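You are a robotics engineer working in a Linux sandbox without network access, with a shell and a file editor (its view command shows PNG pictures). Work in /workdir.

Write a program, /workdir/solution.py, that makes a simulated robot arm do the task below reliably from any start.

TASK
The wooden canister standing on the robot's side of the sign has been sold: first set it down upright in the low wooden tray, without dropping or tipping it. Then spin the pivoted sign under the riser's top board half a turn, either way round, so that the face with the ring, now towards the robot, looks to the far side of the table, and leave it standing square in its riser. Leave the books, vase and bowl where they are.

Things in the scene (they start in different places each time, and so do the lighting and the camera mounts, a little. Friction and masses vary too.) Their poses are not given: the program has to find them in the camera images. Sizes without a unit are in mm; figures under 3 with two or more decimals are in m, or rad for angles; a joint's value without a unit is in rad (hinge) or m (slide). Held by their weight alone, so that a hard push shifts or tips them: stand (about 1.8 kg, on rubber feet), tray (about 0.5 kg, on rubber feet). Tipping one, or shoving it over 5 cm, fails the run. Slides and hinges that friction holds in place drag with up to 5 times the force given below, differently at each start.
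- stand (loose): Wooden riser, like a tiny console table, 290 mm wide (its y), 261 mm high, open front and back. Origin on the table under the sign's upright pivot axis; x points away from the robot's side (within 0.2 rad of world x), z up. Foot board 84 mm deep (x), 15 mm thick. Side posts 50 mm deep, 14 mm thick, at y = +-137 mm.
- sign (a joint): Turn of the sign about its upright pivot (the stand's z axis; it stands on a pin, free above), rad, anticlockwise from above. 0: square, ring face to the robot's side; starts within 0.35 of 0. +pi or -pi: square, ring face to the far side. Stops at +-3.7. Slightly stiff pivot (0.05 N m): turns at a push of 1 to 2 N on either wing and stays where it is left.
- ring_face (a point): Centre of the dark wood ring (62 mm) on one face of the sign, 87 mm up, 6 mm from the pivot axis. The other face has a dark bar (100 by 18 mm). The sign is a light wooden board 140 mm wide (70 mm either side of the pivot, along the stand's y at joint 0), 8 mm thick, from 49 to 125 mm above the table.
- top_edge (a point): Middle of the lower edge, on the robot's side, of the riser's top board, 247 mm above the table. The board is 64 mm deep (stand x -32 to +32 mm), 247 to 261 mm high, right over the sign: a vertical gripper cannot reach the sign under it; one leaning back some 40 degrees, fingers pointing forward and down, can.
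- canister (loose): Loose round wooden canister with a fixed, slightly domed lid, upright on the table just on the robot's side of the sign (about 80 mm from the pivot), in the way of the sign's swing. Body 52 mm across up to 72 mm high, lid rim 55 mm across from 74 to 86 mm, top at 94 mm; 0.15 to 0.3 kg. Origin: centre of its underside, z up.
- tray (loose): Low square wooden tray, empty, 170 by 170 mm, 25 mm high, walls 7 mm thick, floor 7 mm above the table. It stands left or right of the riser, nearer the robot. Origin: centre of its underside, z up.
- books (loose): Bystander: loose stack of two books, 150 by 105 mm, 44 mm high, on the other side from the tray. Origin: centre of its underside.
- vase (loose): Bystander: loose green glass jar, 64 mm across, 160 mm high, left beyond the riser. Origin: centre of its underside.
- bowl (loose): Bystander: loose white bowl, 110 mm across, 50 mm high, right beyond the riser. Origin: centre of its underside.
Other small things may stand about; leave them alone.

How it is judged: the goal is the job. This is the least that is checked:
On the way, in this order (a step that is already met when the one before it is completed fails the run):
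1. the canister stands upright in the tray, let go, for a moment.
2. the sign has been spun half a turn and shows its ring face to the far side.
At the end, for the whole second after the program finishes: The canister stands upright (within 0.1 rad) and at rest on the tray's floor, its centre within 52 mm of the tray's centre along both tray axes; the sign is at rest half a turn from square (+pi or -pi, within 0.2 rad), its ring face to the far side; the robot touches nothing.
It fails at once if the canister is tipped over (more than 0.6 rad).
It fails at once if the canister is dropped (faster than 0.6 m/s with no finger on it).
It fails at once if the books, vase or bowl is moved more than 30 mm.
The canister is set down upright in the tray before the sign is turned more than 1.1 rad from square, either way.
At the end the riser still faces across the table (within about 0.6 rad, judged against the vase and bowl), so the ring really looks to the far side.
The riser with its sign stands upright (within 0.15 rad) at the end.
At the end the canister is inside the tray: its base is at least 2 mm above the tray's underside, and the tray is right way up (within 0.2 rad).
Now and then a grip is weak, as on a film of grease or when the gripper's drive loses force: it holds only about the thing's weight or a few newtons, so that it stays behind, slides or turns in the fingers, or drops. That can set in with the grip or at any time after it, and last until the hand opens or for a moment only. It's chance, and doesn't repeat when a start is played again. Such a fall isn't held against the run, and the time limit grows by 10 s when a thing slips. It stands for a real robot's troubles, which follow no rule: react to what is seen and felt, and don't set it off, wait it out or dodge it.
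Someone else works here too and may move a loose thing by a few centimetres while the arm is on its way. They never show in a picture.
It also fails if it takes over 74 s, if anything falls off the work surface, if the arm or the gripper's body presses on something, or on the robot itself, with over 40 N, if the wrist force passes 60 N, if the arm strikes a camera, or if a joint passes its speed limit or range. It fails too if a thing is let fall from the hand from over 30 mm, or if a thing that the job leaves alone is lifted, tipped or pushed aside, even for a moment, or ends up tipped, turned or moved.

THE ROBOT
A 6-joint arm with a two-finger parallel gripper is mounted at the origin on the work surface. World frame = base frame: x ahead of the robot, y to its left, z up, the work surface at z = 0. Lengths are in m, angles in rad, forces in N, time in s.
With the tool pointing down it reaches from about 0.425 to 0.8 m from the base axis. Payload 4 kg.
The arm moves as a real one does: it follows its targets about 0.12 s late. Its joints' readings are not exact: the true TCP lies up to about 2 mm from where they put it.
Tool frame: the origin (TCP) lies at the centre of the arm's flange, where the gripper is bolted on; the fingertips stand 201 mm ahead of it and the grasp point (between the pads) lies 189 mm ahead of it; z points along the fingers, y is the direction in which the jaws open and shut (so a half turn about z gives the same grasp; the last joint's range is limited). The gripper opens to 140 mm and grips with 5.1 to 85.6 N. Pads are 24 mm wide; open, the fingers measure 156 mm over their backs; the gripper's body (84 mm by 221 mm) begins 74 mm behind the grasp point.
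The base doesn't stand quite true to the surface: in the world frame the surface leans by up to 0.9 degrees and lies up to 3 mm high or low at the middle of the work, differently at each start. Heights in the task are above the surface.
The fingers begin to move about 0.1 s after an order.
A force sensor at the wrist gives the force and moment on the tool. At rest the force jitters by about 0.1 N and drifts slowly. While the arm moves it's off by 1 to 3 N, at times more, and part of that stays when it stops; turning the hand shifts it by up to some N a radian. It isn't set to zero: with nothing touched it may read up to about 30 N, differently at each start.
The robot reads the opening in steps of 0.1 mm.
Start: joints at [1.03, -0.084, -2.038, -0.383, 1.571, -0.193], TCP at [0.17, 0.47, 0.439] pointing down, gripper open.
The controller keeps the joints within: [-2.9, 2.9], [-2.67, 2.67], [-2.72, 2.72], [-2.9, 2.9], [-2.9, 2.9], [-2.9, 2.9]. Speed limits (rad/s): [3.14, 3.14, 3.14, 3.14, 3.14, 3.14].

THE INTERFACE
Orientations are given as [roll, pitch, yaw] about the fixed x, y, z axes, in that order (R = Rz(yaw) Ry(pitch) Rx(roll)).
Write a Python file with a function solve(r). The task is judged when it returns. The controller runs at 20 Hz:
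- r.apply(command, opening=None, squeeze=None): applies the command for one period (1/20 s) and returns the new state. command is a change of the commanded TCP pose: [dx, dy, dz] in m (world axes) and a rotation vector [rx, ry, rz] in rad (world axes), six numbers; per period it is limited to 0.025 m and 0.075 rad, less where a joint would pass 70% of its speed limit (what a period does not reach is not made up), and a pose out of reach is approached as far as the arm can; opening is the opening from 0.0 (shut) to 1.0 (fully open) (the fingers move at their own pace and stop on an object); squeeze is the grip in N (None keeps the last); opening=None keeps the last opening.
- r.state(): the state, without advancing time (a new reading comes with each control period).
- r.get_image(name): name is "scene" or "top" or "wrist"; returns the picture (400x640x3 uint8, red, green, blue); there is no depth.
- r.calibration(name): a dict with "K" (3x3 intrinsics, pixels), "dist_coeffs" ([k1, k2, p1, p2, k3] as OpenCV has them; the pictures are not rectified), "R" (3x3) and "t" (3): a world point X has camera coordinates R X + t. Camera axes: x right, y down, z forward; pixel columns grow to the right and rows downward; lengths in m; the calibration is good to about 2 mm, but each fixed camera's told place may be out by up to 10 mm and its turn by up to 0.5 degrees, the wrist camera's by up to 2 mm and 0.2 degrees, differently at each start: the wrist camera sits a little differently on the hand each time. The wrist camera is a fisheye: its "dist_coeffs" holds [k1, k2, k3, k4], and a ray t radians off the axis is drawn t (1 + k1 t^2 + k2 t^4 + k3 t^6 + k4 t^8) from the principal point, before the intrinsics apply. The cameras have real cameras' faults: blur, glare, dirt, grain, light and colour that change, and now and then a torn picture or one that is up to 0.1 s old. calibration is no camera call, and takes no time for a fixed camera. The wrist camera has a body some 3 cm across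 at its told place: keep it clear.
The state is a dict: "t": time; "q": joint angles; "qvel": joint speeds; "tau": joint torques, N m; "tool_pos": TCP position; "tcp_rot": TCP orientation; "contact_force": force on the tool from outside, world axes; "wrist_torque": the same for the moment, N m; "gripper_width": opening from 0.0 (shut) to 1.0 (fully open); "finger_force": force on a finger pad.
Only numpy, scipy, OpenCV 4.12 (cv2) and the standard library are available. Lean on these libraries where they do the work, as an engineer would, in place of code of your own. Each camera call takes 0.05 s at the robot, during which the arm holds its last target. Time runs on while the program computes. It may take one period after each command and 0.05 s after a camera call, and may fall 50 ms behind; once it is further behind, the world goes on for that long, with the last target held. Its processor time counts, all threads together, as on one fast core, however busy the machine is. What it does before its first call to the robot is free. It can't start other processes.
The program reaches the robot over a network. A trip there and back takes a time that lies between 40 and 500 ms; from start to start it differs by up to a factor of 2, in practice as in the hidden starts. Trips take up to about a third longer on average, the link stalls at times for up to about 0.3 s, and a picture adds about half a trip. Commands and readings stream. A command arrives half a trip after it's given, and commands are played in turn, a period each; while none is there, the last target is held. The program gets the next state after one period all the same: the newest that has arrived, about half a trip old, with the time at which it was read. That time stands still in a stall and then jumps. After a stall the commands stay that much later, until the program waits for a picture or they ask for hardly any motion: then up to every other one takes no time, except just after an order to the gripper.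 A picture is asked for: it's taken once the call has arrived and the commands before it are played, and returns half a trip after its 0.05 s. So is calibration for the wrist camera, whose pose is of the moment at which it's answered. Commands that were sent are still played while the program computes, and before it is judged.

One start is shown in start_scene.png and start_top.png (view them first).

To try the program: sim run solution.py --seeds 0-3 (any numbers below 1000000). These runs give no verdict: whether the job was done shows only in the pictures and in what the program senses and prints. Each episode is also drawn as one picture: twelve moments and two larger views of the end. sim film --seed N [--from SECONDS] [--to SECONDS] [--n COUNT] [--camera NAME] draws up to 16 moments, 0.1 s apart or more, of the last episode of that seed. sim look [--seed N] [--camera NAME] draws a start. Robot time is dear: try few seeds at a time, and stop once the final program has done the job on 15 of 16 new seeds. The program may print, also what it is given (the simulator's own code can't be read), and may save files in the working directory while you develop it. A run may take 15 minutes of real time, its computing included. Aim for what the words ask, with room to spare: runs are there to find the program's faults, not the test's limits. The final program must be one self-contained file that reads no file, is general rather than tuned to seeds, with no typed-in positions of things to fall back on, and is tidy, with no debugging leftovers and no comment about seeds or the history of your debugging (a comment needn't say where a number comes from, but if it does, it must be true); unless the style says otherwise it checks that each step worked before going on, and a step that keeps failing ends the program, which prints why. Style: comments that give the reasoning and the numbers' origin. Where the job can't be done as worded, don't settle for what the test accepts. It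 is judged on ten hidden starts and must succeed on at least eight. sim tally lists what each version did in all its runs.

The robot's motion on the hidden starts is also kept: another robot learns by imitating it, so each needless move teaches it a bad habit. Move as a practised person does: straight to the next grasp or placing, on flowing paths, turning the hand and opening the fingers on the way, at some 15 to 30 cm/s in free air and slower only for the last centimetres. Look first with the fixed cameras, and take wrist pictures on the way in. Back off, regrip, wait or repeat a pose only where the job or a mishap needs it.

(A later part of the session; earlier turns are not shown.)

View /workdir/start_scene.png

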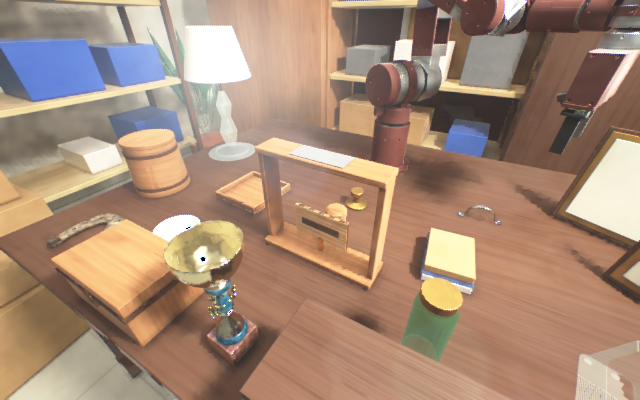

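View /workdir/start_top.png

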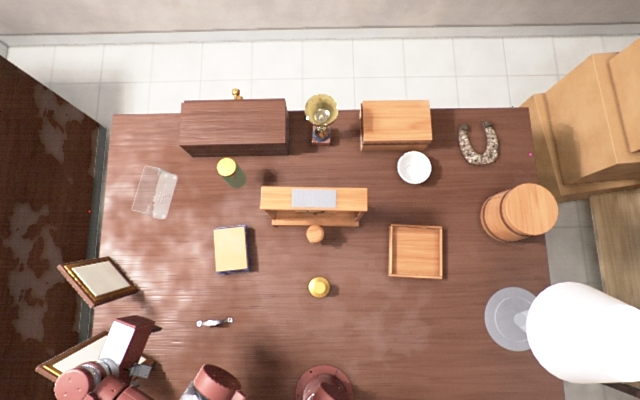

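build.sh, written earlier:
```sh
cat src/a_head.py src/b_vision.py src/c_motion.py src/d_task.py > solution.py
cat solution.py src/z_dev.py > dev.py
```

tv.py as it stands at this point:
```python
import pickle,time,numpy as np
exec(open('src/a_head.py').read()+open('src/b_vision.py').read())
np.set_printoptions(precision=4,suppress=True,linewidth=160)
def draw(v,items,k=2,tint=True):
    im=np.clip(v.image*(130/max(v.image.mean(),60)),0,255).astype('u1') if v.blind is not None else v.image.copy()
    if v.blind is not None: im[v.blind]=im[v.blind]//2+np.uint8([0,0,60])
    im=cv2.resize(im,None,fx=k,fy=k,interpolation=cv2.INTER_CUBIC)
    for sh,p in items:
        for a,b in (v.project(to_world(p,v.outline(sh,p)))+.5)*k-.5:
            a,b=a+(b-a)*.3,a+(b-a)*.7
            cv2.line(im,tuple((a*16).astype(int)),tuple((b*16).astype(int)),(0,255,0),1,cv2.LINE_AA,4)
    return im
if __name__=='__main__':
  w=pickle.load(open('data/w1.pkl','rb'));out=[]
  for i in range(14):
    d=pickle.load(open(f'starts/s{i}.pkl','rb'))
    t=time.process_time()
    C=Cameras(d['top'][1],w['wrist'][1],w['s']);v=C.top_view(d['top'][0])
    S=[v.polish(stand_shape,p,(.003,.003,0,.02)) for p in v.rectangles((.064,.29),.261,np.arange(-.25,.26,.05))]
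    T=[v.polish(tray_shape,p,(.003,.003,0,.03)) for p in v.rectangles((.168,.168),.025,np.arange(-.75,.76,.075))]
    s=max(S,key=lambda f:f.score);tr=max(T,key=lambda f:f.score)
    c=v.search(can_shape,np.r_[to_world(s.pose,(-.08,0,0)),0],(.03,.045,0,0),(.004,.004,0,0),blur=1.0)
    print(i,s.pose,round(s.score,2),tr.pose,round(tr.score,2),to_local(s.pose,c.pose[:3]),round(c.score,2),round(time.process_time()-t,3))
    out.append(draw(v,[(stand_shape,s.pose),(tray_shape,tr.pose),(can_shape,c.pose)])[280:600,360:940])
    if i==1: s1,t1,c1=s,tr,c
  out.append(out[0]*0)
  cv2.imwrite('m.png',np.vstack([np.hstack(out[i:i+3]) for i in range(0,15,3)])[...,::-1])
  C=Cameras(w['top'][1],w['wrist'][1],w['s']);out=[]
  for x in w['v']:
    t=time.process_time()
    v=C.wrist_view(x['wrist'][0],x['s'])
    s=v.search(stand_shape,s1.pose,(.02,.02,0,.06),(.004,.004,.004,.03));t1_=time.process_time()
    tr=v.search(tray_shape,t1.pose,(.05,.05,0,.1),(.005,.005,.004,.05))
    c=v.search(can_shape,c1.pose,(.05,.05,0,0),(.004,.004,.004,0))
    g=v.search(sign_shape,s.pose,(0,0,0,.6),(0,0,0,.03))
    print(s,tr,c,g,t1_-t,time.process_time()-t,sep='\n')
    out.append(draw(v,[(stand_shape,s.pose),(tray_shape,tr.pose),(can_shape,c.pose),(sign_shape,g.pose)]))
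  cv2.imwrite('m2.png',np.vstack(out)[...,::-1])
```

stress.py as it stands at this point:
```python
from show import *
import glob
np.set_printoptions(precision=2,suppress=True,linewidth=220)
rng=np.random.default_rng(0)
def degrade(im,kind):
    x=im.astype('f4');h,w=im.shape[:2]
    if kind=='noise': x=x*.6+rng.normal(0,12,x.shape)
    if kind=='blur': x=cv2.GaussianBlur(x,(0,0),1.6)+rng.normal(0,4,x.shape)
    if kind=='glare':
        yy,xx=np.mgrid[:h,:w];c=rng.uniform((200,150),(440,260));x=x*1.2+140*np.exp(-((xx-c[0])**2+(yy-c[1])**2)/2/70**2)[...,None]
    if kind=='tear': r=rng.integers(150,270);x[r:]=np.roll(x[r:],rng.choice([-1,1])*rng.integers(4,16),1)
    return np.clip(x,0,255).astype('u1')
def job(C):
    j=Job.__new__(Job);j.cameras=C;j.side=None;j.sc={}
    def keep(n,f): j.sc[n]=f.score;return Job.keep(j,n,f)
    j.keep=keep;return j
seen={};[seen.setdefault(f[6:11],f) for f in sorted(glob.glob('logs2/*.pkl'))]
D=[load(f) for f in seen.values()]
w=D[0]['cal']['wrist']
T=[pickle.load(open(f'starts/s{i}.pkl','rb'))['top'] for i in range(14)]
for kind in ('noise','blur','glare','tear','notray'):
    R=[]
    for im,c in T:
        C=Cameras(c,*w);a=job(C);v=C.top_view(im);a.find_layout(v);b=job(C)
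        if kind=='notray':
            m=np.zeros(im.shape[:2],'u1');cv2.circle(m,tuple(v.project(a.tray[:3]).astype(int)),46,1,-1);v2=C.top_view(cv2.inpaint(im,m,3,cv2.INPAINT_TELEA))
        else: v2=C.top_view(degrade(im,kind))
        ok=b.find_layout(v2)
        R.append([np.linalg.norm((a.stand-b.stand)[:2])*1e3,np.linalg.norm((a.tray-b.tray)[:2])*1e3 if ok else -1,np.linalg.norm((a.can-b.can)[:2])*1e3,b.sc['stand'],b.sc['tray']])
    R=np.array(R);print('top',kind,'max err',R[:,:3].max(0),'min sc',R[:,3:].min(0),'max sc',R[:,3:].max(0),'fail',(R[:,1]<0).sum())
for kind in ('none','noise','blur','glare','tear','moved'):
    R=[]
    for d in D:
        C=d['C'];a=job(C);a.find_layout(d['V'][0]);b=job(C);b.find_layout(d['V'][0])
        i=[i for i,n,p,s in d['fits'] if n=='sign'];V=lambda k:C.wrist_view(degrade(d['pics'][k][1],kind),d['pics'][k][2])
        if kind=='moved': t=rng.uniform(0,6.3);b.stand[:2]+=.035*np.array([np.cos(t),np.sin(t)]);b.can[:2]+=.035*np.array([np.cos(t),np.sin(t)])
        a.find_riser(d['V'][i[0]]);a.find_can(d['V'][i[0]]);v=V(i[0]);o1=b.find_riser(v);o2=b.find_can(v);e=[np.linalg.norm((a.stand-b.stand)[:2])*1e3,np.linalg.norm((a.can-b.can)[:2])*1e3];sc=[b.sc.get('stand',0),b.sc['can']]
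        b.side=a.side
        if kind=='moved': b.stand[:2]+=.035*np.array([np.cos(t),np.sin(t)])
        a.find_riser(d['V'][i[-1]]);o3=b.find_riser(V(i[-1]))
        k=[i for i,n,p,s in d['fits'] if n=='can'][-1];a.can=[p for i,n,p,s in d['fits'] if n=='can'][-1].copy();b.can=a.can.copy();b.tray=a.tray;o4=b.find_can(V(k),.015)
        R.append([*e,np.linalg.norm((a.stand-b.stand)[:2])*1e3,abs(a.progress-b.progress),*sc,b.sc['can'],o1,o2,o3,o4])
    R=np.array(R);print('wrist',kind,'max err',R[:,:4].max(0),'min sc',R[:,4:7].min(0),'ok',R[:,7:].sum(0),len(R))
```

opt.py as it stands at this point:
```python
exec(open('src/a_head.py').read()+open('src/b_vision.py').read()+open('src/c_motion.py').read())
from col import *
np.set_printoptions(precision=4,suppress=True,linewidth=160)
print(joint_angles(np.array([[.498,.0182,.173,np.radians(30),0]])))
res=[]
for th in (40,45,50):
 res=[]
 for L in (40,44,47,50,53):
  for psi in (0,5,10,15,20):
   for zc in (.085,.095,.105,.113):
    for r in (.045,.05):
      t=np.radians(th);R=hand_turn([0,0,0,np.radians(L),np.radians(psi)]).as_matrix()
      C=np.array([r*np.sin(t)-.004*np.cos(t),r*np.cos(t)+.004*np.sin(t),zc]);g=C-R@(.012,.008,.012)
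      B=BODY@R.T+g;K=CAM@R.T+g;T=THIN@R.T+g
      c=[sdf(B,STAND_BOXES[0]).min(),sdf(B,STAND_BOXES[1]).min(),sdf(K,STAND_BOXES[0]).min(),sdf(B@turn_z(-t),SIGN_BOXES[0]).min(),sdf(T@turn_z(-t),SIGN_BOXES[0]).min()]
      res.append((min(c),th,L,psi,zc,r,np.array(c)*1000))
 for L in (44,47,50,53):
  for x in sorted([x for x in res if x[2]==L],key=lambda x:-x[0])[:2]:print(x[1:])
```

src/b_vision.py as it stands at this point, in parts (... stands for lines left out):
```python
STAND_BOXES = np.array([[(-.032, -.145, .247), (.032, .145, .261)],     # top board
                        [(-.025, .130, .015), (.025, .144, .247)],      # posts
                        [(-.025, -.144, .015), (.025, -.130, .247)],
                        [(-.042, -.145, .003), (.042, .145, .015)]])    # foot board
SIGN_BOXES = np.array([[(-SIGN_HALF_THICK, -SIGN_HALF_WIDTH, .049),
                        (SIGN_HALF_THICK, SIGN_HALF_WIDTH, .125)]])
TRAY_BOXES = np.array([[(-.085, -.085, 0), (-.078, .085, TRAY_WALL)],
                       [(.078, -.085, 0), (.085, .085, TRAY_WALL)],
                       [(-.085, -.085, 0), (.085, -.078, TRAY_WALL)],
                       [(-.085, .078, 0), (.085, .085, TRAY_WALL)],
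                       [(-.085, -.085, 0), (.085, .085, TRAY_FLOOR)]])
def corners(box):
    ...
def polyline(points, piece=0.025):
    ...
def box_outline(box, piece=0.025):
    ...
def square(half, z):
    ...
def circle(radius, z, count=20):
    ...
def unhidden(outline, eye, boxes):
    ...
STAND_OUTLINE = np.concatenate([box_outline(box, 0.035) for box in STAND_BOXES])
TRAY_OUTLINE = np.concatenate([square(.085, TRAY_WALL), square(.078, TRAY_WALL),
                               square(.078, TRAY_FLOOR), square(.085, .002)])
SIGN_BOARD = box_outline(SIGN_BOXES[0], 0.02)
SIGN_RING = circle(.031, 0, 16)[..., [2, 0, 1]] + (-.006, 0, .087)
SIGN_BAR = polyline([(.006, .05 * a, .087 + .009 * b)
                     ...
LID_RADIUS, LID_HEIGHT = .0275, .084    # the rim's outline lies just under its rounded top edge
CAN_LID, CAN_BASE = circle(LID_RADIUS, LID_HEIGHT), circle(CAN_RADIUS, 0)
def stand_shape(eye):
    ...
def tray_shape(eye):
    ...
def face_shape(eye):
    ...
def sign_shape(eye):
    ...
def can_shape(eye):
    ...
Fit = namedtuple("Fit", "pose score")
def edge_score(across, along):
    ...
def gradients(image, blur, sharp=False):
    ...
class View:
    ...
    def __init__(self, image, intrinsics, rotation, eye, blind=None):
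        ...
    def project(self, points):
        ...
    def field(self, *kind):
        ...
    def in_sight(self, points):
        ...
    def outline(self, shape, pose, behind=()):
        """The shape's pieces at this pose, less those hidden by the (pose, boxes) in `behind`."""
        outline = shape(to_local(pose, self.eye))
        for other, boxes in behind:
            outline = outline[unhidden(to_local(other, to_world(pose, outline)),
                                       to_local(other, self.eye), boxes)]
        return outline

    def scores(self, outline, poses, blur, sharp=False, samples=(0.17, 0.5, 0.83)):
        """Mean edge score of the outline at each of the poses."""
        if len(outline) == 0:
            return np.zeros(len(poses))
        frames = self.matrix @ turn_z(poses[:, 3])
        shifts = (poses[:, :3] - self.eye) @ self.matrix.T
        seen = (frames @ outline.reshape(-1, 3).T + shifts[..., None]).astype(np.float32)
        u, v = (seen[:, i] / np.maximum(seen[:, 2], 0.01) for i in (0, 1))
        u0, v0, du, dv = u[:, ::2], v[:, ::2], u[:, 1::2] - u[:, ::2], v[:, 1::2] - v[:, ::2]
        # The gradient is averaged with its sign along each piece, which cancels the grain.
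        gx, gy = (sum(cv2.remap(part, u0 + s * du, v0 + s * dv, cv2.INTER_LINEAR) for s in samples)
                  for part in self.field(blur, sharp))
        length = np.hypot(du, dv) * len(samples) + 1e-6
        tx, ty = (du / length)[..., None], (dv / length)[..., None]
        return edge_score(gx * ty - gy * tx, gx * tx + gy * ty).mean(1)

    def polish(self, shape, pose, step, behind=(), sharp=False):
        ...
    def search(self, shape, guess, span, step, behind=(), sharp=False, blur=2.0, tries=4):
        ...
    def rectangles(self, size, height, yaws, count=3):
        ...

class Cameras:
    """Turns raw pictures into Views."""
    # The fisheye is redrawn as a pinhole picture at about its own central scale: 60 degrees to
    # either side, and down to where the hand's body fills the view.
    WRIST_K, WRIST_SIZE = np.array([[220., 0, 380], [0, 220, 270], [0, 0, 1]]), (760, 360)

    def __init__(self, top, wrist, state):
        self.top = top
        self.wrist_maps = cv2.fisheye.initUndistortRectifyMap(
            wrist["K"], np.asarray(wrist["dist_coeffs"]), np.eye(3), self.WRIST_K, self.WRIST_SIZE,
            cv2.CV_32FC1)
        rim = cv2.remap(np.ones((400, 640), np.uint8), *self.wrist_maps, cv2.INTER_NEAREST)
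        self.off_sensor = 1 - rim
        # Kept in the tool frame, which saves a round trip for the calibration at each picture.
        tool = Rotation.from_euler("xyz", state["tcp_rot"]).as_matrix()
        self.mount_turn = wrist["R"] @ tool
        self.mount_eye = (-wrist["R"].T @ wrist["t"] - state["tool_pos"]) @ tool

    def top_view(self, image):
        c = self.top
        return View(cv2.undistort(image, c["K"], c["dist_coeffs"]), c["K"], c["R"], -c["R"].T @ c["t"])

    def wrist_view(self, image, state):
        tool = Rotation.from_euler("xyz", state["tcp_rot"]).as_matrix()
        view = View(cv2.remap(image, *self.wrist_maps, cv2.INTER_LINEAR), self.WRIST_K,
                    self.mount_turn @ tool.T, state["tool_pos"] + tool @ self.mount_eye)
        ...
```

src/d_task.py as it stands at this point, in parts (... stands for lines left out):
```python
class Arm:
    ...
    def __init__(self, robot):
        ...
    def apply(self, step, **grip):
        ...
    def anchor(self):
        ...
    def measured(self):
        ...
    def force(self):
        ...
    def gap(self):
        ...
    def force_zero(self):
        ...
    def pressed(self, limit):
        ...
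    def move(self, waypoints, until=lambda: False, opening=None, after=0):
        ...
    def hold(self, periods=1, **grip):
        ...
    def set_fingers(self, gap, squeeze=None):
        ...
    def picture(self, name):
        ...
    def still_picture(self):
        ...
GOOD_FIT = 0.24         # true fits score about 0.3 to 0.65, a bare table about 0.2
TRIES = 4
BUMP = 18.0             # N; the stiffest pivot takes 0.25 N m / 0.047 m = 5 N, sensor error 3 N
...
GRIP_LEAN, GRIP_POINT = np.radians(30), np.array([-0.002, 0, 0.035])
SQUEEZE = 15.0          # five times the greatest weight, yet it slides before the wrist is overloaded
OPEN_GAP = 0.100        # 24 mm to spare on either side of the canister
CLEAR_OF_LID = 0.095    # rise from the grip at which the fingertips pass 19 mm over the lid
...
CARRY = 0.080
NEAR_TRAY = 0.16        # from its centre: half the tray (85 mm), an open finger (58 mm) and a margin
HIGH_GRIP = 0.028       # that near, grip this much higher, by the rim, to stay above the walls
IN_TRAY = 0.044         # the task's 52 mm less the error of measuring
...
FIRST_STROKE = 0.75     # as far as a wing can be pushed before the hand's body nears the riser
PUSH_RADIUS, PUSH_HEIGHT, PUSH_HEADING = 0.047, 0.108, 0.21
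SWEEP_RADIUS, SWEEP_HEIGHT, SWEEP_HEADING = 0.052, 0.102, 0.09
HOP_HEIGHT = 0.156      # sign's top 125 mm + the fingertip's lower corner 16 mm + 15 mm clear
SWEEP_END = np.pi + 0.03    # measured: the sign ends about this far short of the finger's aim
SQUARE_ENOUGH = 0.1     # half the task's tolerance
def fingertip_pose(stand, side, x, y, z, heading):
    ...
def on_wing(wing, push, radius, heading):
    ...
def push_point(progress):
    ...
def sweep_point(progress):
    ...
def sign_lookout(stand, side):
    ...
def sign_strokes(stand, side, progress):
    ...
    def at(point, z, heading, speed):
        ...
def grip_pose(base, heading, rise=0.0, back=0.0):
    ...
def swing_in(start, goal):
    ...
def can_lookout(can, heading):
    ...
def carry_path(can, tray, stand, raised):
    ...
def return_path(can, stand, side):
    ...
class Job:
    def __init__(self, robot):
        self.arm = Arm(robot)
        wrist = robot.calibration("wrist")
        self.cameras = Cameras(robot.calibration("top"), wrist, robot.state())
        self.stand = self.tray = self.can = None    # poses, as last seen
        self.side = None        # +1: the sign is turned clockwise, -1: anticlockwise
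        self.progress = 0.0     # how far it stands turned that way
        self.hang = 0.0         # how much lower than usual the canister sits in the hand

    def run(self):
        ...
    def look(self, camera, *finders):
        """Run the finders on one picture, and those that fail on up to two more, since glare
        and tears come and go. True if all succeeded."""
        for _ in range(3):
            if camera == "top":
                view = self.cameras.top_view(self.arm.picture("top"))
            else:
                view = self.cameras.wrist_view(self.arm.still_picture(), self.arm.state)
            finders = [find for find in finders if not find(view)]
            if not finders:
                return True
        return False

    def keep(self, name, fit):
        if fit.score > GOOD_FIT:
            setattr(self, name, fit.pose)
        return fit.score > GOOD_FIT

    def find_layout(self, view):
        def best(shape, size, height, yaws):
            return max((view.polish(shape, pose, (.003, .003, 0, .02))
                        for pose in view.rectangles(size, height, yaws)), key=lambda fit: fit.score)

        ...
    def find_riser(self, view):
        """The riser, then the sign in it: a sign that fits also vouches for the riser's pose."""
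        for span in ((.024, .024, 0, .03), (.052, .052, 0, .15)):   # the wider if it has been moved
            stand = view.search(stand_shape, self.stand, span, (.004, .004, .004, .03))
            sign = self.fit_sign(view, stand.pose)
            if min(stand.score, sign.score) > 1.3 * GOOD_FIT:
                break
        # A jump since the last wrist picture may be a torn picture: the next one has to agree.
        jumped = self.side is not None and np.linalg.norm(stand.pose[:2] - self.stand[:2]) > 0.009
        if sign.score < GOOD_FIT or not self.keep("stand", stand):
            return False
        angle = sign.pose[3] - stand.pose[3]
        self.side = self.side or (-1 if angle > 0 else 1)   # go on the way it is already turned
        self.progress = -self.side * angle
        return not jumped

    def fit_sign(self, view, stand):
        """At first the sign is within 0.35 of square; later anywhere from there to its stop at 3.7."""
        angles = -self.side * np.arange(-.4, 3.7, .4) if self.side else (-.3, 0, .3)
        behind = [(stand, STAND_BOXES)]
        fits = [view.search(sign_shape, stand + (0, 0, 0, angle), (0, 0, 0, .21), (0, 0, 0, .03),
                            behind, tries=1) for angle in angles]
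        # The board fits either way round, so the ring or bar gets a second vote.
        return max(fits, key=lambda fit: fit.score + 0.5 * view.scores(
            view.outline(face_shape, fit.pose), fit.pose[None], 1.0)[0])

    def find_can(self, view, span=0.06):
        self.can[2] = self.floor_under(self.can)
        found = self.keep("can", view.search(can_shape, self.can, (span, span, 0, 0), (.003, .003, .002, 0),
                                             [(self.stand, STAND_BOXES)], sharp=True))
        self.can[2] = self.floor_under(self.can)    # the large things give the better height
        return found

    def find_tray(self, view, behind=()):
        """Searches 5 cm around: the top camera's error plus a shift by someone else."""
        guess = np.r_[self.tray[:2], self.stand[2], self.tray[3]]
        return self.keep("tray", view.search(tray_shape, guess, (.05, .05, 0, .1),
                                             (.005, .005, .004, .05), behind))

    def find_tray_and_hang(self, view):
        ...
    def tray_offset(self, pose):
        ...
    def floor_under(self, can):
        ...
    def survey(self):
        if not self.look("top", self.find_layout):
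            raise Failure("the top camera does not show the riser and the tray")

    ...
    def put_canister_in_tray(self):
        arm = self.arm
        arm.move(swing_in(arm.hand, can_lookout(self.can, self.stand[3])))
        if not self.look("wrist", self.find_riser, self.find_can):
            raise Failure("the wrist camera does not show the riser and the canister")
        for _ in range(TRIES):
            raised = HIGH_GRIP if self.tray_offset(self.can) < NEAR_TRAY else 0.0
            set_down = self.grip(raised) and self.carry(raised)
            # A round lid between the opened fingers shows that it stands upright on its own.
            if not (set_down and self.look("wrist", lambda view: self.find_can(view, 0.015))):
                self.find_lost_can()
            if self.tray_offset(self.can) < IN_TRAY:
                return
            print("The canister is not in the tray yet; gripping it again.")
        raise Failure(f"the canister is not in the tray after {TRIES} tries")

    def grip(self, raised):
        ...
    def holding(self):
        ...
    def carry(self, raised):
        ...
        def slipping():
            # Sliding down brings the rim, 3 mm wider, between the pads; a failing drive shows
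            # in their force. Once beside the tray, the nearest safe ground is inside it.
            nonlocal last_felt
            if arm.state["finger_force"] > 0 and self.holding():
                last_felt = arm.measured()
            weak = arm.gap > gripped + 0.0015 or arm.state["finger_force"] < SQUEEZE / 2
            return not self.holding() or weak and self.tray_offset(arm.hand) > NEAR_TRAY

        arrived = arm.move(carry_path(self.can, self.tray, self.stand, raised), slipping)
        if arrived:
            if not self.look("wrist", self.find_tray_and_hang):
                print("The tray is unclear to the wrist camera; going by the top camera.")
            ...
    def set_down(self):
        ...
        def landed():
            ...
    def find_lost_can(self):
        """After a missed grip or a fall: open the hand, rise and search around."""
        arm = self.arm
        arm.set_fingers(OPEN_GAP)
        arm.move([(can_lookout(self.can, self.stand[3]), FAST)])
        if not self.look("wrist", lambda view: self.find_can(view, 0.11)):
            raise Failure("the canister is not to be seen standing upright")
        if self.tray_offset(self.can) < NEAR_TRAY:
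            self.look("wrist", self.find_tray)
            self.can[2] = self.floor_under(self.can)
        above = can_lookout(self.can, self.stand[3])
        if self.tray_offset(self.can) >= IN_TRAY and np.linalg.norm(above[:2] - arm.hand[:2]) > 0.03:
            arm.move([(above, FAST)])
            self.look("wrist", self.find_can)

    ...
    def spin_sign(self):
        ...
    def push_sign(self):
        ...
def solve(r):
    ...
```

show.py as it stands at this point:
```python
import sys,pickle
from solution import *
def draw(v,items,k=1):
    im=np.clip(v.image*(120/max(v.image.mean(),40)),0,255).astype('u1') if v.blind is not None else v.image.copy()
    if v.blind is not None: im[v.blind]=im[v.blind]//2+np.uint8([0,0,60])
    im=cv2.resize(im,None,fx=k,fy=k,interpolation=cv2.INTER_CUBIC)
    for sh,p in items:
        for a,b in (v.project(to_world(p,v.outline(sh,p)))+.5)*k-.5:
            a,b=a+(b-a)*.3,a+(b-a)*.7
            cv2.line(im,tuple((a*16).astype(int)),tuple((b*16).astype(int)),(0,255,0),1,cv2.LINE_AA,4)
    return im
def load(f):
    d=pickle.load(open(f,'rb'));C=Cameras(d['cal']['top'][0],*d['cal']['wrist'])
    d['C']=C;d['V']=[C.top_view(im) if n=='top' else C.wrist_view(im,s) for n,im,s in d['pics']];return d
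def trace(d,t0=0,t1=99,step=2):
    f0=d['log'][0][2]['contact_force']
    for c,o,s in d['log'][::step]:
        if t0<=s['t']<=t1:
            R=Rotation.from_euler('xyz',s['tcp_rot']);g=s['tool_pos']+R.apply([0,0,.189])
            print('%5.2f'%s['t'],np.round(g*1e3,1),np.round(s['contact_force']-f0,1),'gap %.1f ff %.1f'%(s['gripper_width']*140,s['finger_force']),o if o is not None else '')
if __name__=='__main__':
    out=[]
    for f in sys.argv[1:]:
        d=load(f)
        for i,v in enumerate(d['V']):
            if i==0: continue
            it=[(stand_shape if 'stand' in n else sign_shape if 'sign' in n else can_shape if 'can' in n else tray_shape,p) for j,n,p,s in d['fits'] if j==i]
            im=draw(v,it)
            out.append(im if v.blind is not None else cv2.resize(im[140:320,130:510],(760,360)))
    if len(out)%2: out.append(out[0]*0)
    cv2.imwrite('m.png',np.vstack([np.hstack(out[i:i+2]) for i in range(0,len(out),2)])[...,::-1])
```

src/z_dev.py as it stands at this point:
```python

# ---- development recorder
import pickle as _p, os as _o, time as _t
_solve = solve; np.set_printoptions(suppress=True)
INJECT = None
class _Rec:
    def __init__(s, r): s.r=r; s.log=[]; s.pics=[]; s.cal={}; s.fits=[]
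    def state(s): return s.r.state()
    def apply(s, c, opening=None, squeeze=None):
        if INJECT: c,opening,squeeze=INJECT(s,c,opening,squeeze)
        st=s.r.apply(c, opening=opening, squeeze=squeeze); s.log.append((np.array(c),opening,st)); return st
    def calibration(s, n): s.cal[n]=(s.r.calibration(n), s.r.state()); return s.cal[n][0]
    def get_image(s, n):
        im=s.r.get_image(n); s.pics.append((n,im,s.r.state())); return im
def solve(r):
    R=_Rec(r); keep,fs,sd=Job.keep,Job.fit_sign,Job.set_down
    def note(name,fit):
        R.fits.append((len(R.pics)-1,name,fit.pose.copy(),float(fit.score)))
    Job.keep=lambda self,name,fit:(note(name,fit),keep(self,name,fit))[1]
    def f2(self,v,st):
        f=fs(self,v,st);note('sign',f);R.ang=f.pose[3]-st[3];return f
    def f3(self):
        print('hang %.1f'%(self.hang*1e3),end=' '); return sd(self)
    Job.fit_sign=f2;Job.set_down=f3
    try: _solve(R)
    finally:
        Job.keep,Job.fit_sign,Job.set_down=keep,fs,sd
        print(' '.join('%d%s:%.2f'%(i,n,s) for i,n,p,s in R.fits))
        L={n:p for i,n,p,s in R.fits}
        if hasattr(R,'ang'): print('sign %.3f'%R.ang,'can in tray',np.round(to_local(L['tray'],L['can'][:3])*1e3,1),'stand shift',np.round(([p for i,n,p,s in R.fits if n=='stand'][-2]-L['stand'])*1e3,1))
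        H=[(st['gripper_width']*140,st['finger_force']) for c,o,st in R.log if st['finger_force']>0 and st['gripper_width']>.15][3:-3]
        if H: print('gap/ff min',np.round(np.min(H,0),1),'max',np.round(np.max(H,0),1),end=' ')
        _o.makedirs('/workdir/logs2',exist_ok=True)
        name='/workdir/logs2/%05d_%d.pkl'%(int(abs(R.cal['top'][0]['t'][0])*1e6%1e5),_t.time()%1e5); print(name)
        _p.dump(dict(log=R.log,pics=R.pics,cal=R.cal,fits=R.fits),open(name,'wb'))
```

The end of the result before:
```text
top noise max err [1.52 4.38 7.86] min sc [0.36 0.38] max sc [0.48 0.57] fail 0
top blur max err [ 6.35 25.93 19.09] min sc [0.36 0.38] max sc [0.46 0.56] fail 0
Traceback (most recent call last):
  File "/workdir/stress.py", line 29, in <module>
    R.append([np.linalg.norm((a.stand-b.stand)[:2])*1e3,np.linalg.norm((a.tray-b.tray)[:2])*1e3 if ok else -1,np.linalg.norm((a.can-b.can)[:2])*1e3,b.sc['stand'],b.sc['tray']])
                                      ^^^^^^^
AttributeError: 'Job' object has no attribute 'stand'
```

```bash
cd /workdir; sed -i 's/j.side=None;/j.side=None;j.stand=j.tray=j.can=np.zeros(4);/; s/b.sc\[.tray.\]\])/b.sc.get("tray",0)])/' stress.py; sed -i "s/    R=np.array(R);print('top',kind,/    R=np.array(R);print(R[(R[:,:2].max(1)>12)|(R[:,1]<0)]) if kind!='notray' else 0;print('top',kind,/" stress.py; OMP_NUM_THREADS=1 python3 stress.py
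cat > sc.py <<'E'
from show import *
np.set_printoptions(precision=2,suppress=True,linewidth=220)
w=pickle.load(open('data/w1.pkl','rb'))
def job():
    j=Job.__new__(Job);j.sc={};j.stand=j.tray=j.can=np.zeros(4)
    def keep(n,f): j.sc[n]=f.score;return Job.keep(j,n,f)
    j.keep=keep;return j
for i in range(14):
    d=pickle.load(open(f'starts/s{i}.pkl','rb'));J=[]
    for n in ('top','scene'):
        j=job();j.find_layout(Cameras(d[n][1],w['wrist'][1],w['s']).top_view(d[n][0]));J.append(j)
    print(i,(J[0].stand-J[1].stand)*1e3,(J[0].tray-J[1].tray)*1e3,(J[0].can-J[1].can)[:2]*1e3,np.array(list(J[1].sc.values())))
E
python3 sc.py
```

```text
[]
top noise max err [1.52 4.38 7.86] min sc [0.36 0.38] max sc [0.48 0.57] fail 0
[[ 2.09 25.93  1.69  0.38  0.48]]
top blur max err [ 6.35 25.93 19.09] min sc [0.36 0.38] max sc [0.46 0.56] fail 0
[[598.67  -1.   516.95   0.2    0.  ]
 [567.61  -1.   489.21   0.16   0.  ]]
top glare max err [598.67   3.82 516.95] min sc [0.16 0.  ] max sc [0.51 0.59] fail 2
[[18.84 20.03 19.35  0.5   0.64]
 [12.93 40.34 37.94  0.31  0.55]
 [ 0.   34.79  0.    0.53  0.49]
 [ 1.9  12.83 13.07  0.47  0.57]
 [ 1.83 32.71 31.45  0.38  0.43]
 [ 3.09 13.11 12.87  0.46  0.56]
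 [27.64 29.96 29.03  0.53  0.57]
 [ 4.37 23.17 23.28  0.35  0.51]
 [ 0.   47.96  0.    0.52  0.44]
 [26.35 28.58 28.92  0.48  0.56]
 [ 5.4  19.67 18.9   0.37  0.64]]
top tear max err [27.64 47.96 37.94] min sc [0.31 0.41] max sc [0.53 0.64] fail 0
top notray max err [  0.31 752.     0.42] min sc [0.43 0.21] max sc [0.53 0.45] fail 1
wrist none max err [0. 0. 0. 0.] min sc [0.38 0.3  0.17] ok [9. 9. 9. 8.] 9
wrist noise max err [3.16 4.89 4.72 2.94] min sc [0.27 0.24 0.12] ok [9. 9. 8. 2.] 9
wrist blur max err [7.16 5.21 4.27 0.01] min sc [0.35 0.28 0.14] ok [9. 9. 9. 6.] 9
wrist glare max err [8.28 4.7  3.64 0.01] min sc [0.36 0.37 0.15] ok [9. 9. 9. 4.] 9
wrist tear max err [ 7.52 14.28 10.31  0.13] min sc [0.33 0.25 0.18] ok [9. 9. 8. 7.] 9
wrist moved max err [ 9.95  4.69 12.84  0.12] min sc [0.34 0.39 0.17] ok [9. 9. 0. 8.] 9
0 [ 21.51   9.03   0.   -10.  ] [ 18.28  10.44   0.   -10.  ] [20.66 10.32] [0.46 0.36 0.27]
1 [-14.78  12.35   0.    10.  ] [ -8.72  15.68   0.   -15.  ] [-15.64  12.56] [0.5  0.24 0.53]
2 [  5.96  -9.3    0.   -15.  ] [ -5.87 -12.85   0.   -45.  ] [ 4.65 -3.11] [0.45 0.32 0.32]
3 [ -4.91 -10.52   0.     5.  ] [-14.12 -17.53   0.   -25.  ] [ -9.9  -10.92] [0.5  0.22 0.3 ]
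4 [ 620.45    2.43    0.   -175.  ] [457.   302.25   0.   -25.  ] [538.17  13.86] [0.22]
5 [ -1.87   1.79   0.   -35.  ] [  44.88 -628.44    0.   -440.  ] [-7.63  0.08] [0.49 0.22 0.35]
6 [ -2.11  -1.01   0.   -15.  ] [ -17.58 -619.14    0.     25.  ] [-1.56  3.19] [0.52 0.34 0.24]
7 [ 7.92 -3.64  0.    0.  ] [  2.68  -4.39   0.   -10.  ] [ 6.92 -3.64] [0.48 0.31 0.6 ]
8 [-8.56 -9.4   0.   -0.  ] [-9.76 -1.14  0.   10.  ] [-10.06  -8.9 ] [0.52 0.24 0.31]
9 [16.52  0.76  0.    5.  ] [  18.01 -565.48    0.   -490.  ] [ 8.07 18.86] [0.49 0.14 0.29]
10 [ 1.21 -5.82  0.   -5.  ] [ 3.75 -3.75  0.    0.  ] [0.77 1.08] [0.49 0.36 0.61]
11 [-11.42   1.64   0.    10.  ] [-14.25   4.5    0.     5.  ] [-11.07   6.35] [0.53 0.36 0.54]
12 [-2.45  1.    0.    0.  ] [-19.75   5.83   0.     0.  ] [-5.95  2.  ] [0.48 0.29 0.5 ]
13 [13.72  2.24  0.    5.  ] [ 9.66  2.83  0.   10.  ] [ 8.68 22.84] [0.5  0.16 0.47]
```

```bash
cd /workdir; python3 - <<'E'
def rep(a,b):
    global s
    assert s.count(a)==1,(s.count(a),a); s=s.replace(a,b)
s=open('src/b_vision.py').read()
rep("def __init__(self, top, wrist, state):\n        self.top = top\n","def __init__(self, wrist, state):\n")
rep('''    def top_view(self, image):
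        c = self.top
''','''    @staticmethod
    def fixed_view(image, c):
''')
rep("samples=(0.17, 0.5, 0.83)","samples=(0.1, 0.3, 0.5, 0.7, 0.9)")
open('src/b_vision.py','w').write(s)
s=open('src/d_task.py').read()
rep('Cameras(robot.calibration("top"), wrist, robot.state())','Cameras(wrist, robot.state())')
rep('''            if camera == "top":
                view = self.cameras.top_view(self.arm.picture("top"))
            else:
                view = self.cameras.wrist_view(self.arm.still_picture(), self.arm.state)
''','''            if camera == "wrist":
                view = self.cameras.wrist_view(self.arm.still_picture(), self.arm.state)
            else:
                view = self.cameras.fixed_view(self.arm.picture(camera), self.arm.robot.calibration(camera))
''')
rep('''        if not self.look("top", self.find_layout):
            raise Failure("the top camera does not show the riser and the tray")
''','''        # The scene camera is second best: from there the riser can hide part of the tray.
        if not (self.look("top", self.find_layout) or self.look("scene", self.find_layout)):
            raise Failure("neither fixed camera shows the riser and the tray")
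''')
rep("((.024, .024, 0, .03),","((.032, .032, 0, .03),")
rep('"""Searches 5 cm around','"""Searches 6 cm around');rep("guess, (.05, .05, 0, .1)","guess, (.06, .06, 0, .1)")
rep("def find_can(self, view, span=0.06):\n","def find_can(self, view, span=(.06, .06, 0, 0)):\n")
rep("self.can, (span, span, 0, 0), (.003, .003, .002, 0),","self.can, span, (.003, .003, .002, 0),")
rep("self.find_can(view, 0.11)","self.find_can(view, (.11, .11, 0, 0))")
rep('''            # A round lid between the opened fingers shows that it stands upright on its own.
            if not (set_down and self.look("wrist", lambda view: self.find_can(view, 0.015))):
''','''            if not (set_down and self.look("wrist", self.find_released_can)):
''')
rep('''    def find_tray(self, view, behind''','''    def find_released_can(self, view):
        """A round lid at the right height between the opened fingers shows that the canister
        stands upright on its own. This close, a few millimetres of height change its size."""
        return self.keep("can", view.search(can_shape, self.can, (.016, .008, .008, 0), (.002, .002, .004, 0),
                                            sharp=True))

    def find_tray(self, view, behind''')
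rep("def find_can(self, view, span=(.06, .06, 0, 0)):\n","def find_can(self, view, span=0.06):\n")
rep("self.can, span, (.003, .003, .002, 0),","self.can, (span, span, 0, 0), (.003, .003, .002, 0),")
rep("self.find_can(view, (.11, .11, 0, 0))","self.find_can(view, 0.11)")
rep("going by the top camera","going by the first picture")
open('src/d_task.py','w').write(s)
s=open('show.py').read()
s=s.replace("C=Cameras(d['cal']['top'][0],*d['cal']['wrist'])","C=Cameras(*d['cal']['wrist'])").replace("C.top_view(im) if n=='top'","C.fixed_view(im,d['cal'][n][0]) if n!='wrist'");open('show.py','w').write(s)
s=open('stress.py').read()
s=s.replace("for kind in ('noise','blur','glare','tear','notray'):","for kind in ():").replace("o4=b.find_can(V(k),.015)","b.can[2]=.007;b.can[0]-=.004;o4=b.find_released_can(V(k));s4=b.sc['can'];e4=(b.can-a.can)[:3]*1e3;b.can=a.can+(0,rng.choice([-.09,.09]),0,0)+(.05,0,0,0);b.find_released_can(V(k));print('  %.2f %.2f'%(s4,b.sc['can']),e4.round(0),end='');b.sc['can']=s4").replace("print('wrist'","print('\\nwrist'");open('stress.py','w').write(s)
E
sh build.sh; OMP_NUM_THREADS=1 python3 stress.py
```

```text
  0.44 0.13 [-0.  0.  0.]  0.42 0.11 [0. 0. 1.]  0.31 0.12 [-1.  1.  4.]  0.34 0.11 [ 0.  0. -0.]  0.44 0.08 [0. 0. 0.]  0.36 0.11 [0. 1. 3.]  0.40 0.08 [-0.  0.  0.]  0.36 0.11 [-0.  0. -0.]  0.36 0.09 [ 0. -0. -0.]
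wrist none max err [0. 0. 0. 0.] min sc [0.4  0.39 0.31] ok [9. 9. 9. 9.] 9
  0.31 0.13 [-0.  0.  1.]  0.25 0.12 [0. 1. 1.]  0.18 0.14 [-4.  0.  5.]  0.24 0.10 [ 0.  0. -0.]  0.35 0.12 [0. 0. 0.]  0.29 0.11 [0. 1. 4.]  0.32 0.13 [-0.  0.  0.]  0.28 0.13 [-0.  0.  0.]  0.28 0.11 [ 0. -0. -0.]
wrist noise max err [3.54 0.75 2.69 0.09] min sc [0.31 0.27 0.18] ok [9. 9. 9. 8.] 9
  0.36 0.13 [-0.  0.  1.]  0.31 0.09 [0. 0. 0.]  0.24 0.13 [-4.  0.  5.]  0.30 0.10 [ 0.  0. -0.]  0.40 0.15 [ 0.  0. -0.]  0.31 0.08 [0. 1. 4.]  0.33 0.13 [-0. -1. -2.]  0.32 0.15 [ 0.  0. -1.]  0.31 0.10 [ 0. -1. -2.]
wrist blur max err [8.14 0.84 2.24 0.03] min sc [0.35 0.34 0.24] ok [9. 9. 9. 8.] 9
  0.44 0.10 [-0.  0.  0.]  0.44 0.11 [-0.  0.  1.]  0.24 0.12 [-4.  0.  5.]  0.32 0.09 [0. 1. 1.]  0.34 0.14 [0. 0. 0.]  0.34 0.12 [0. 0. 0.]  0.36 0.08 [-0.  0.  0.]  0.34 0.15 [-0.  0.  0.]  0.36 0.09 [ 0. -0. -1.]
wrist glare max err [3.81 0.38 3.16 0.02] min sc [0.38 0.39 0.24] ok [9. 9. 9. 8.] 9
  0.35 0.11 [ 0.  0. -0.]  0.34 0.12 [ 1. -0. -1.]  0.31 0.10 [-1. -1.  3.]  0.34 0.09 [1. 3. 1.]  0.37 0.09 [ 0. -2. -4.]  0.26 0.08 [1. 1. 3.]  0.31 0.08 [-1.  3. -4.]  0.29 0.13 [1. 2. 1.]  0.33 0.13 [ 1. -0. -1.]
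wrist tear max err [ 3.04 13.96  9.55  2.87] min sc [0.35 0.29 0.26] ok [9. 9. 6. 9.] 9
  0.44 0.10 [-0.  0.  0.]  0.42 0.09 [0. 0. 1.]  0.31 0.12 [-1.  1.  4.]  0.34 0.11 [ 0.  0. -0.]  0.44 0.14 [0. 0. 0.]  0.36 0.08 [0. 1. 3.]  0.40 0.08 [-0.  0.  0.]  0.36 0.11 [-0.  0. -0.]  0.36 0.09 [ 0. -0. -0.]
wrist moved max err [2.88 0.64 5.31 0.1 ] min sc [0.4  0.39 0.31] ok [9. 9. 0. 9.] 9
```

```bash
cd /workdir; cat > ev4.py <<'E'
from show import *
import glob
np.set_printoptions(precision=1,suppress=True,linewidth=220)
A=[];B=[]
for f in sorted(glob.glob('logs*/*.pkl')):
    d=load(f);j=Job.__new__(Job);j.side=None;j.find_layout(d['V'][0]);a=[];b=[];an=[]
    for i in [i for i,n,p,s in d['fits'] if 'sign' in n]:
        v=d['V'][i];j.find_riser(v);g=j.fit_sign(v,j.stand);h=v.polish(sign_shape,g.pose,(.002,.002,0,.015),[(j.stand,STAND_BOXES)])
        a.append(j.stand[:2]*1e3);b.append(h.pose[:2]*1e3);an.append((g.pose[3]-j.stand[3],h.pose[3]-j.stand[3]))
    a,b,an=map(np.array,(a,b,an));print(f[-15:-4],a[0]-a[1],a[2]-a[1],'|',b[0]-b[1],b[2]-b[1],'|',b[1]-a[1],(an[0]-an[1])*100,(np.abs(an[2])-np.pi)*100)
    A.append(a-a.mean(0));B.append(b-b.mean(0))
print(np.std(A,(0,1))*10,np.std(B,(0,1))*10)
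E
OMP_NUM_THREADS=1 python3 ev4.py
```

```text
06945_19628 [-0.  1.] [0. 1.] | [-0.  -0.5] [-1.  -0.5] | [1. 0.] [0.4 0. ] [-5.3 -4.5]
07170_19629 [-0.5  0.5] [0.5 1.5] | [-0.5 -0.5] [1.5 0.5] | [-1. -1.] [ 0.4 -0.4] [1. 1.]
12737_19583 [ 0.5 -1.5] [ 0.5 -2. ] | [ 1.  -0.5] [ 1.  -0.5] | [ 1.  -1.5] [ 1.9 -0.7] [-9.4 -9.4]
15606_19644 [ 0.  -1.5] [0. 1.] | [ 2.  -1.5] [ 0. -0.] | [0. 0.] [-0.8 -1.5] [-3.8 -4.2]
30191_19646 [ 1.5 -4. ] [ 0.5 -3.5] | [1. 0.] [-0.5  0.5] | [ 1. -2.] [ 0.  -0.8] [-3.  -1.9]
33737_19646 [-0.5 -0.5] [-0.5 -1. ] | [-1.5  0.5] [-0.   0.5] | [-0.5 -1. ] [ 0.  -0.8] [-1.3 -1.3]
34950_19630 [3. 3.] [-2.5  0.5] | [3.  0.5] [-0.5  0.5] | [-2.  -1.5] [ 0.6 -0.5] [ 0.2 -0.5]
40400_19581 [ 0.  -0.5] [-1.   0.5] | [-1.5 -0.5] [-1.  -0.5] | [ 0. -1.] [ 0.7 -0.4] [-2.  -1.3]
45966_19645 [ 0. -1.] [ 0. -1.] | [-0.5  0.5] [-0.5  0.5] | [ 1.5 -1.5] [ 0.7 -0.8] [-5.4 -5.4]
62693_19628 [-0.5 -0.5] [-0.5 -0.5] | [-2.   0.5] [-1.5  0.5] | [ 1. -2.] [ 0.1 -0.6] [-2.8 -3.2]
01121_20039 [-1. -1.] [-0.5 -1.5] | [-0.5  0. ] [ 0.  -0.5] | [ 0.  -0.5] [0. 0.] [-0.5 -0.2]
07170_20137 [-0.5  1. ] [0.  1.5] | [-0.5  0. ] [1.5 0.5] | [-1. -1.] [ 0.4 -0.7] [5.8 5.5]
10922_20061 [-0.5 -1. ] [-0.5 -1. ] | [-1.5 -0.5] [-0.5  0. ] | [ 0.5 -1. ] [0.4 0.4] [1.  1.3]
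14701_20061 [ 0.  -0.5] [-0.5  0. ] | [-1.5  0. ] [-0.5  0. ] | [ 0.5 -2. ] [ 1.4 -0.1] [-0.5 -0.2]
18439_20040 [0.  1.5] [1.5 3.5] | [2.  0.5] [ 1.  -0.5] | [-2.5  3.5] [-6.4  0.4] [ 0.2 -7.3]
19249_20040 [-1.5 -4. ] [-2.  -0.5] | [-2.   0.5] [-3.  0.] | [ 0.  -1.5] [ 0.3 -2. ] [1.3 0.6]
20637_20040 [ 1.  -0.5] [ 0.5 -2.5] | [ 0. -3.] [ 0.  -2.5] | [1.5 0.5] [0.4 1.1] [-2.7 -2.3]
34950_20110 [-0.5 -0.5] [ 0.  -3.5] | [0. 0.] [-1. -1.] | [ 1.  -0.5] [-0.3  0.1] [2.8 2.8]
45966_20164 [-0.5  0. ] [-1.  -0.5] | [-0.5  0. ] [-1.  0.] | [ 1.5 -1.5] [ 0.7 -0.4] [0.6 2.1]
[6.5 9.7] [7.5 4.3]
```

```bash
cd /workdir; python3 - <<'E'
def rep(a,b):
    global s
    assert s.count(a)==1,(s.count(a),a); s=s.replace(a,b)
s=open('src/d_task.py').read()
rep('''        return max(fits, key=lambda fit: fit.score + 0.5 * view.scores(
            view.outline(face_shape, fit.pose), fit.pose[None], 1.0)[0])
''','''        best = max(fits, key=lambda fit: fit.score + 0.5 * view.scores(
            view.outline(face_shape, fit.pose), fit.pose[None], 1.0)[0])
        return view.polish(sign_shape, best.pose, (.002, .002, 0, .015), behind)
''')
rep('''        # A jump since the last''','''        stand.pose[:2] = sign.pose[:2]      # the sign's crisp ends place the pivot best
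        # A jump since the last''')
rep('''    def keep(self, name, fit):
        if fit.score > GOOD_FIT:
            setattr(self, name, fit.pose)
        return fit.score > GOOD_FIT
''','''    def keep(self, name, fit, least=GOOD_FIT):
        if fit.score > least:
            setattr(self, name, fit.pose)
        return fit.score > least
''')
rep('''        return self.keep("can", view.search(can_shape, self.can, (.016, .008, .008, 0), (.002, .002, .004, 0),
                                            sharp=True))
''','''        fit = view.search(can_shape, self.can, (.016, .008, .008, 0), (.002, .002, .004, 0), sharp=True)
        return self.keep("can", fit, 0.18)  # wood on wood is faint, but so small a search gives 0.15 at most
''')
open('src/d_task.py','w').write(s)
s=open('src/z_dev.py').read()
rep("lambda self,name,fit:(note(name,fit),keep(self,name,fit))[1]","lambda self,name,fit,*a:(note(name,fit),keep(self,name,fit,*a))[1]")
open('src/z_dev.py','w').write(s)
E
sh build.sh
for x in "d 1.9" "e 3.45"; do set -- $x; cat dev.py > inj_$1.py; cat >> inj_$1.py <<EOF
_ps=Job.push_sign;_n=[0];_E=SWEEP_END
def _push(self):
    global SWEEP_END
    print('push from %.2f'%self.progress);SWEEP_END=_E if _n[0] else $2;_n[0]+=1;_ps(self)
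Job.push_sign=_push
EOF
done
for x in "d 16" "e 17"; do set -- $x; sim run inj_$1.py --seeds $2 | grep -v -e printed | sed 's/(forces smoothed.*limit)//'; done;  sim run dev.py --seeds 18-23 | grep -v -e printed -e drawn | sed 's/(forces smoothed.*limit)//'
```

```text
seed 16: ran (22.92 s, 0.67 s of it while the program computed)
  peaks : {'wrist_N': 13.78, 'joint_speed': 0.39}; upsets: ['tray was moved 20 mm at 1.2 s']
    hang 2.5 push from 0.06
    push from 2.13
    Done: the canister stands in the tray and the ring faces the far side.
    0stand:0.44 0can:0.53 0tray:0.61 1sign:0.62 1stand:0.46 1can:0.54 2tray:0.56 3can:0.35 4sign:0.60 4stand:0.45 5sign:0.47 5stand:0.50 6sign:0.62 6stand:0.44
    sign 3.189 can in tray [2.4 1.2 0.5] stand shift [ 3.5  1.5 -2.5  3.8]
    gap/ff min [51.1 15. ] max [51.1 15. ] /workdir/logs2/49232_20611.pkl
seed 16 drawn, picture: /workdir/pics/film_37_16.png
1 run
seed 17: ran (22.47 s, 0.66 s of it while the program computed)
  peaks : {'wrist_N': 15.84, 'joint_speed': 0.4}
    hang 3.5 push from 0.27
    push from 3.44
    Done: the canister stands in the tray and the ring faces the far side.
    0stand:0.48 0can:0.54 0tray:0.51 1sign:0.57 1stand:0.43 1can:0.40 2tray:0.63 3can:0.37 4sign:0.57 4stand:0.46 5sign:0.61 5stand:0.46 6sign:0.67 6stand:0.44
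    sign 3.121 can in tray [3.8 0.5 7.5] stand shift [-0.   0.5  0.  -7.5]
    gap/ff min [51.5 15. ] max [51.5 15. ] /workdir/logs2/20094_20638.pkl
seed 17 drawn, picture: /workdir/pics/film_38_17.png
1 run
seed 18: ran (21.97 s, 0.59 s of it while the program computed)
  peaks : {'wrist_N': 16.08, 'joint_speed': 0.44}; upsets: ['tray was moved 35 mm at 1.6 s']
    The canister slipped.
    hang 28.0 The canister is not in the tray yet; gripping it again.
    hang 0.0 Done: the canister stands in the tray and the ring faces the far side.
    0stand:0.46 0can:0.40 0tray:0.60 2sign:0.61 2stand:0.39 2can:0.45 3can:0.50 4tray:0.56 5can:0.43 6sign:0.59 6stand:0.47 7sign:0.58 7stand:0.46
    sign 3.138 can in tray [2.6 0.4 9.5] stand shift [0.  0.  0.5 3.8]
    gap/ff min [51.   6.2] max [51.4 15. ] /workdir/logs2/10720_20671.pkl
seed 19: ran (19.72 s, 0.6 s of it while the program computed)
  peaks : {'wrist_N': 14.88, 'joint_speed': 0.43}
    hang 0.0 Done: the canister stands in the tray and the ring faces the far side.
    0stand:0.54 0can:0.50 0tray:0.61 1sign:0.36 1stand:0.42 1can:0.42 2tray:0.64 3can:0.42 4sign:0.48 4stand:0.46 6sign:0.49 6stand:0.44
    sign 3.200 can in tray [2.4 1.9 6.5] stand shift [ 0.5 -0.5  0.   0. ]
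    gap/ff min [51.2 14.9] max [51.2 15. ] /workdir/logs2/00957_20663.pkl
seed 20: ran (19.57 s, 0.63 s of it while the program computed)
  peaks : {'wrist_N': 17.8, 'joint_speed': 0.46}; upsets: ['tray was moved 26 mm at 6.1 s']
    hang 4.0 Done: the canister stands in the tray and the ring faces the far side.
    0stand:0.48 0can:0.54 0tray:0.57 1sign:0.51 1stand:0.40 1can:0.32 2tray:0.60 3can:0.40 4sign:0.55 4stand:0.44 5sign:0.55 5stand:0.43
    sign -3.174 can in tray [ 6.1 -2.2 11.5] stand shift [ 0.   0.5  2.  -7.5]
    gap/ff min [51. 15.] max [51.1 15.3] /workdir/logs2/21877_20667.pkl
seed 21: ran (19.82 s, 0.57 s of it while the program computed)
  peaks : {'wrist_N': 14.26, 'joint_speed': 0.38}
    hang 0.0 Done: the canister stands in the tray and the ring faces the far side.
    0stand:0.51 0can:0.48 0tray:0.59 1sign:0.58 1stand:0.45 1can:0.48 2tray:0.65 3can:0.42 4sign:0.55 4stand:0.49 5sign:0.61 5stand:0.48
    sign -3.140 can in tray [ 3.  -2.6  6.5] stand shift [-0.5 -1.   0.5  3.8]
    gap/ff min [51.5 15. ] max [51.5 15. ] /workdir/logs2/03969_20661.pkl
seed 22: ran (20.27 s, 0.53 s of it while the program computed)
  peaks : {'wrist_N': 17.44, 'joint_speed': 0.43}
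    hang 3.0 Done: the canister stands in the tray and the ring faces the far side.
    0stand:0.46 0can:0.53 0tray:0.49 1sign:0.62 1stand:0.45 1can:0.50 2tray:0.59 3can:0.35 4sign:0.61 4stand:0.50 5sign:0.64 5stand:0.47
    sign 3.174 can in tray [4.  2.4 6. ] stand shift [0.5 0.  1.  7.5]
    gap/ff min [51.4 15. ] max [51.4 15. ] /workdir/logs2/19648_20684.pkl
seed 23: ran (20.07 s, 0.62 s of it while the program computed)
  peaks : {'wrist_N': 20.06, 'joint_speed': 0.41}; upsets: ['tray was moved 27 mm at 1.2 s']
    hang 2.0 Done: the canister stands in the tray and the ring faces the far side.
    0stand:0.50 0can:0.45 0tray:0.57 1sign:0.34 1stand:0.41 1can:0.48 2tray:0.59 3can:0.43 4sign:0.57 4stand:0.47 5sign:0.58 5stand:0.48 6sign:0.58 6stand:0.45
    sign 3.159 can in tray [3.6 2.1 6. ] stand shift [ 2.5 -0.5 -2.  15. ]
    gap/ff min [51.1 15. ] max [51.1 15. ] /workdir/logs2/10785_20687.pkl
6 run
```

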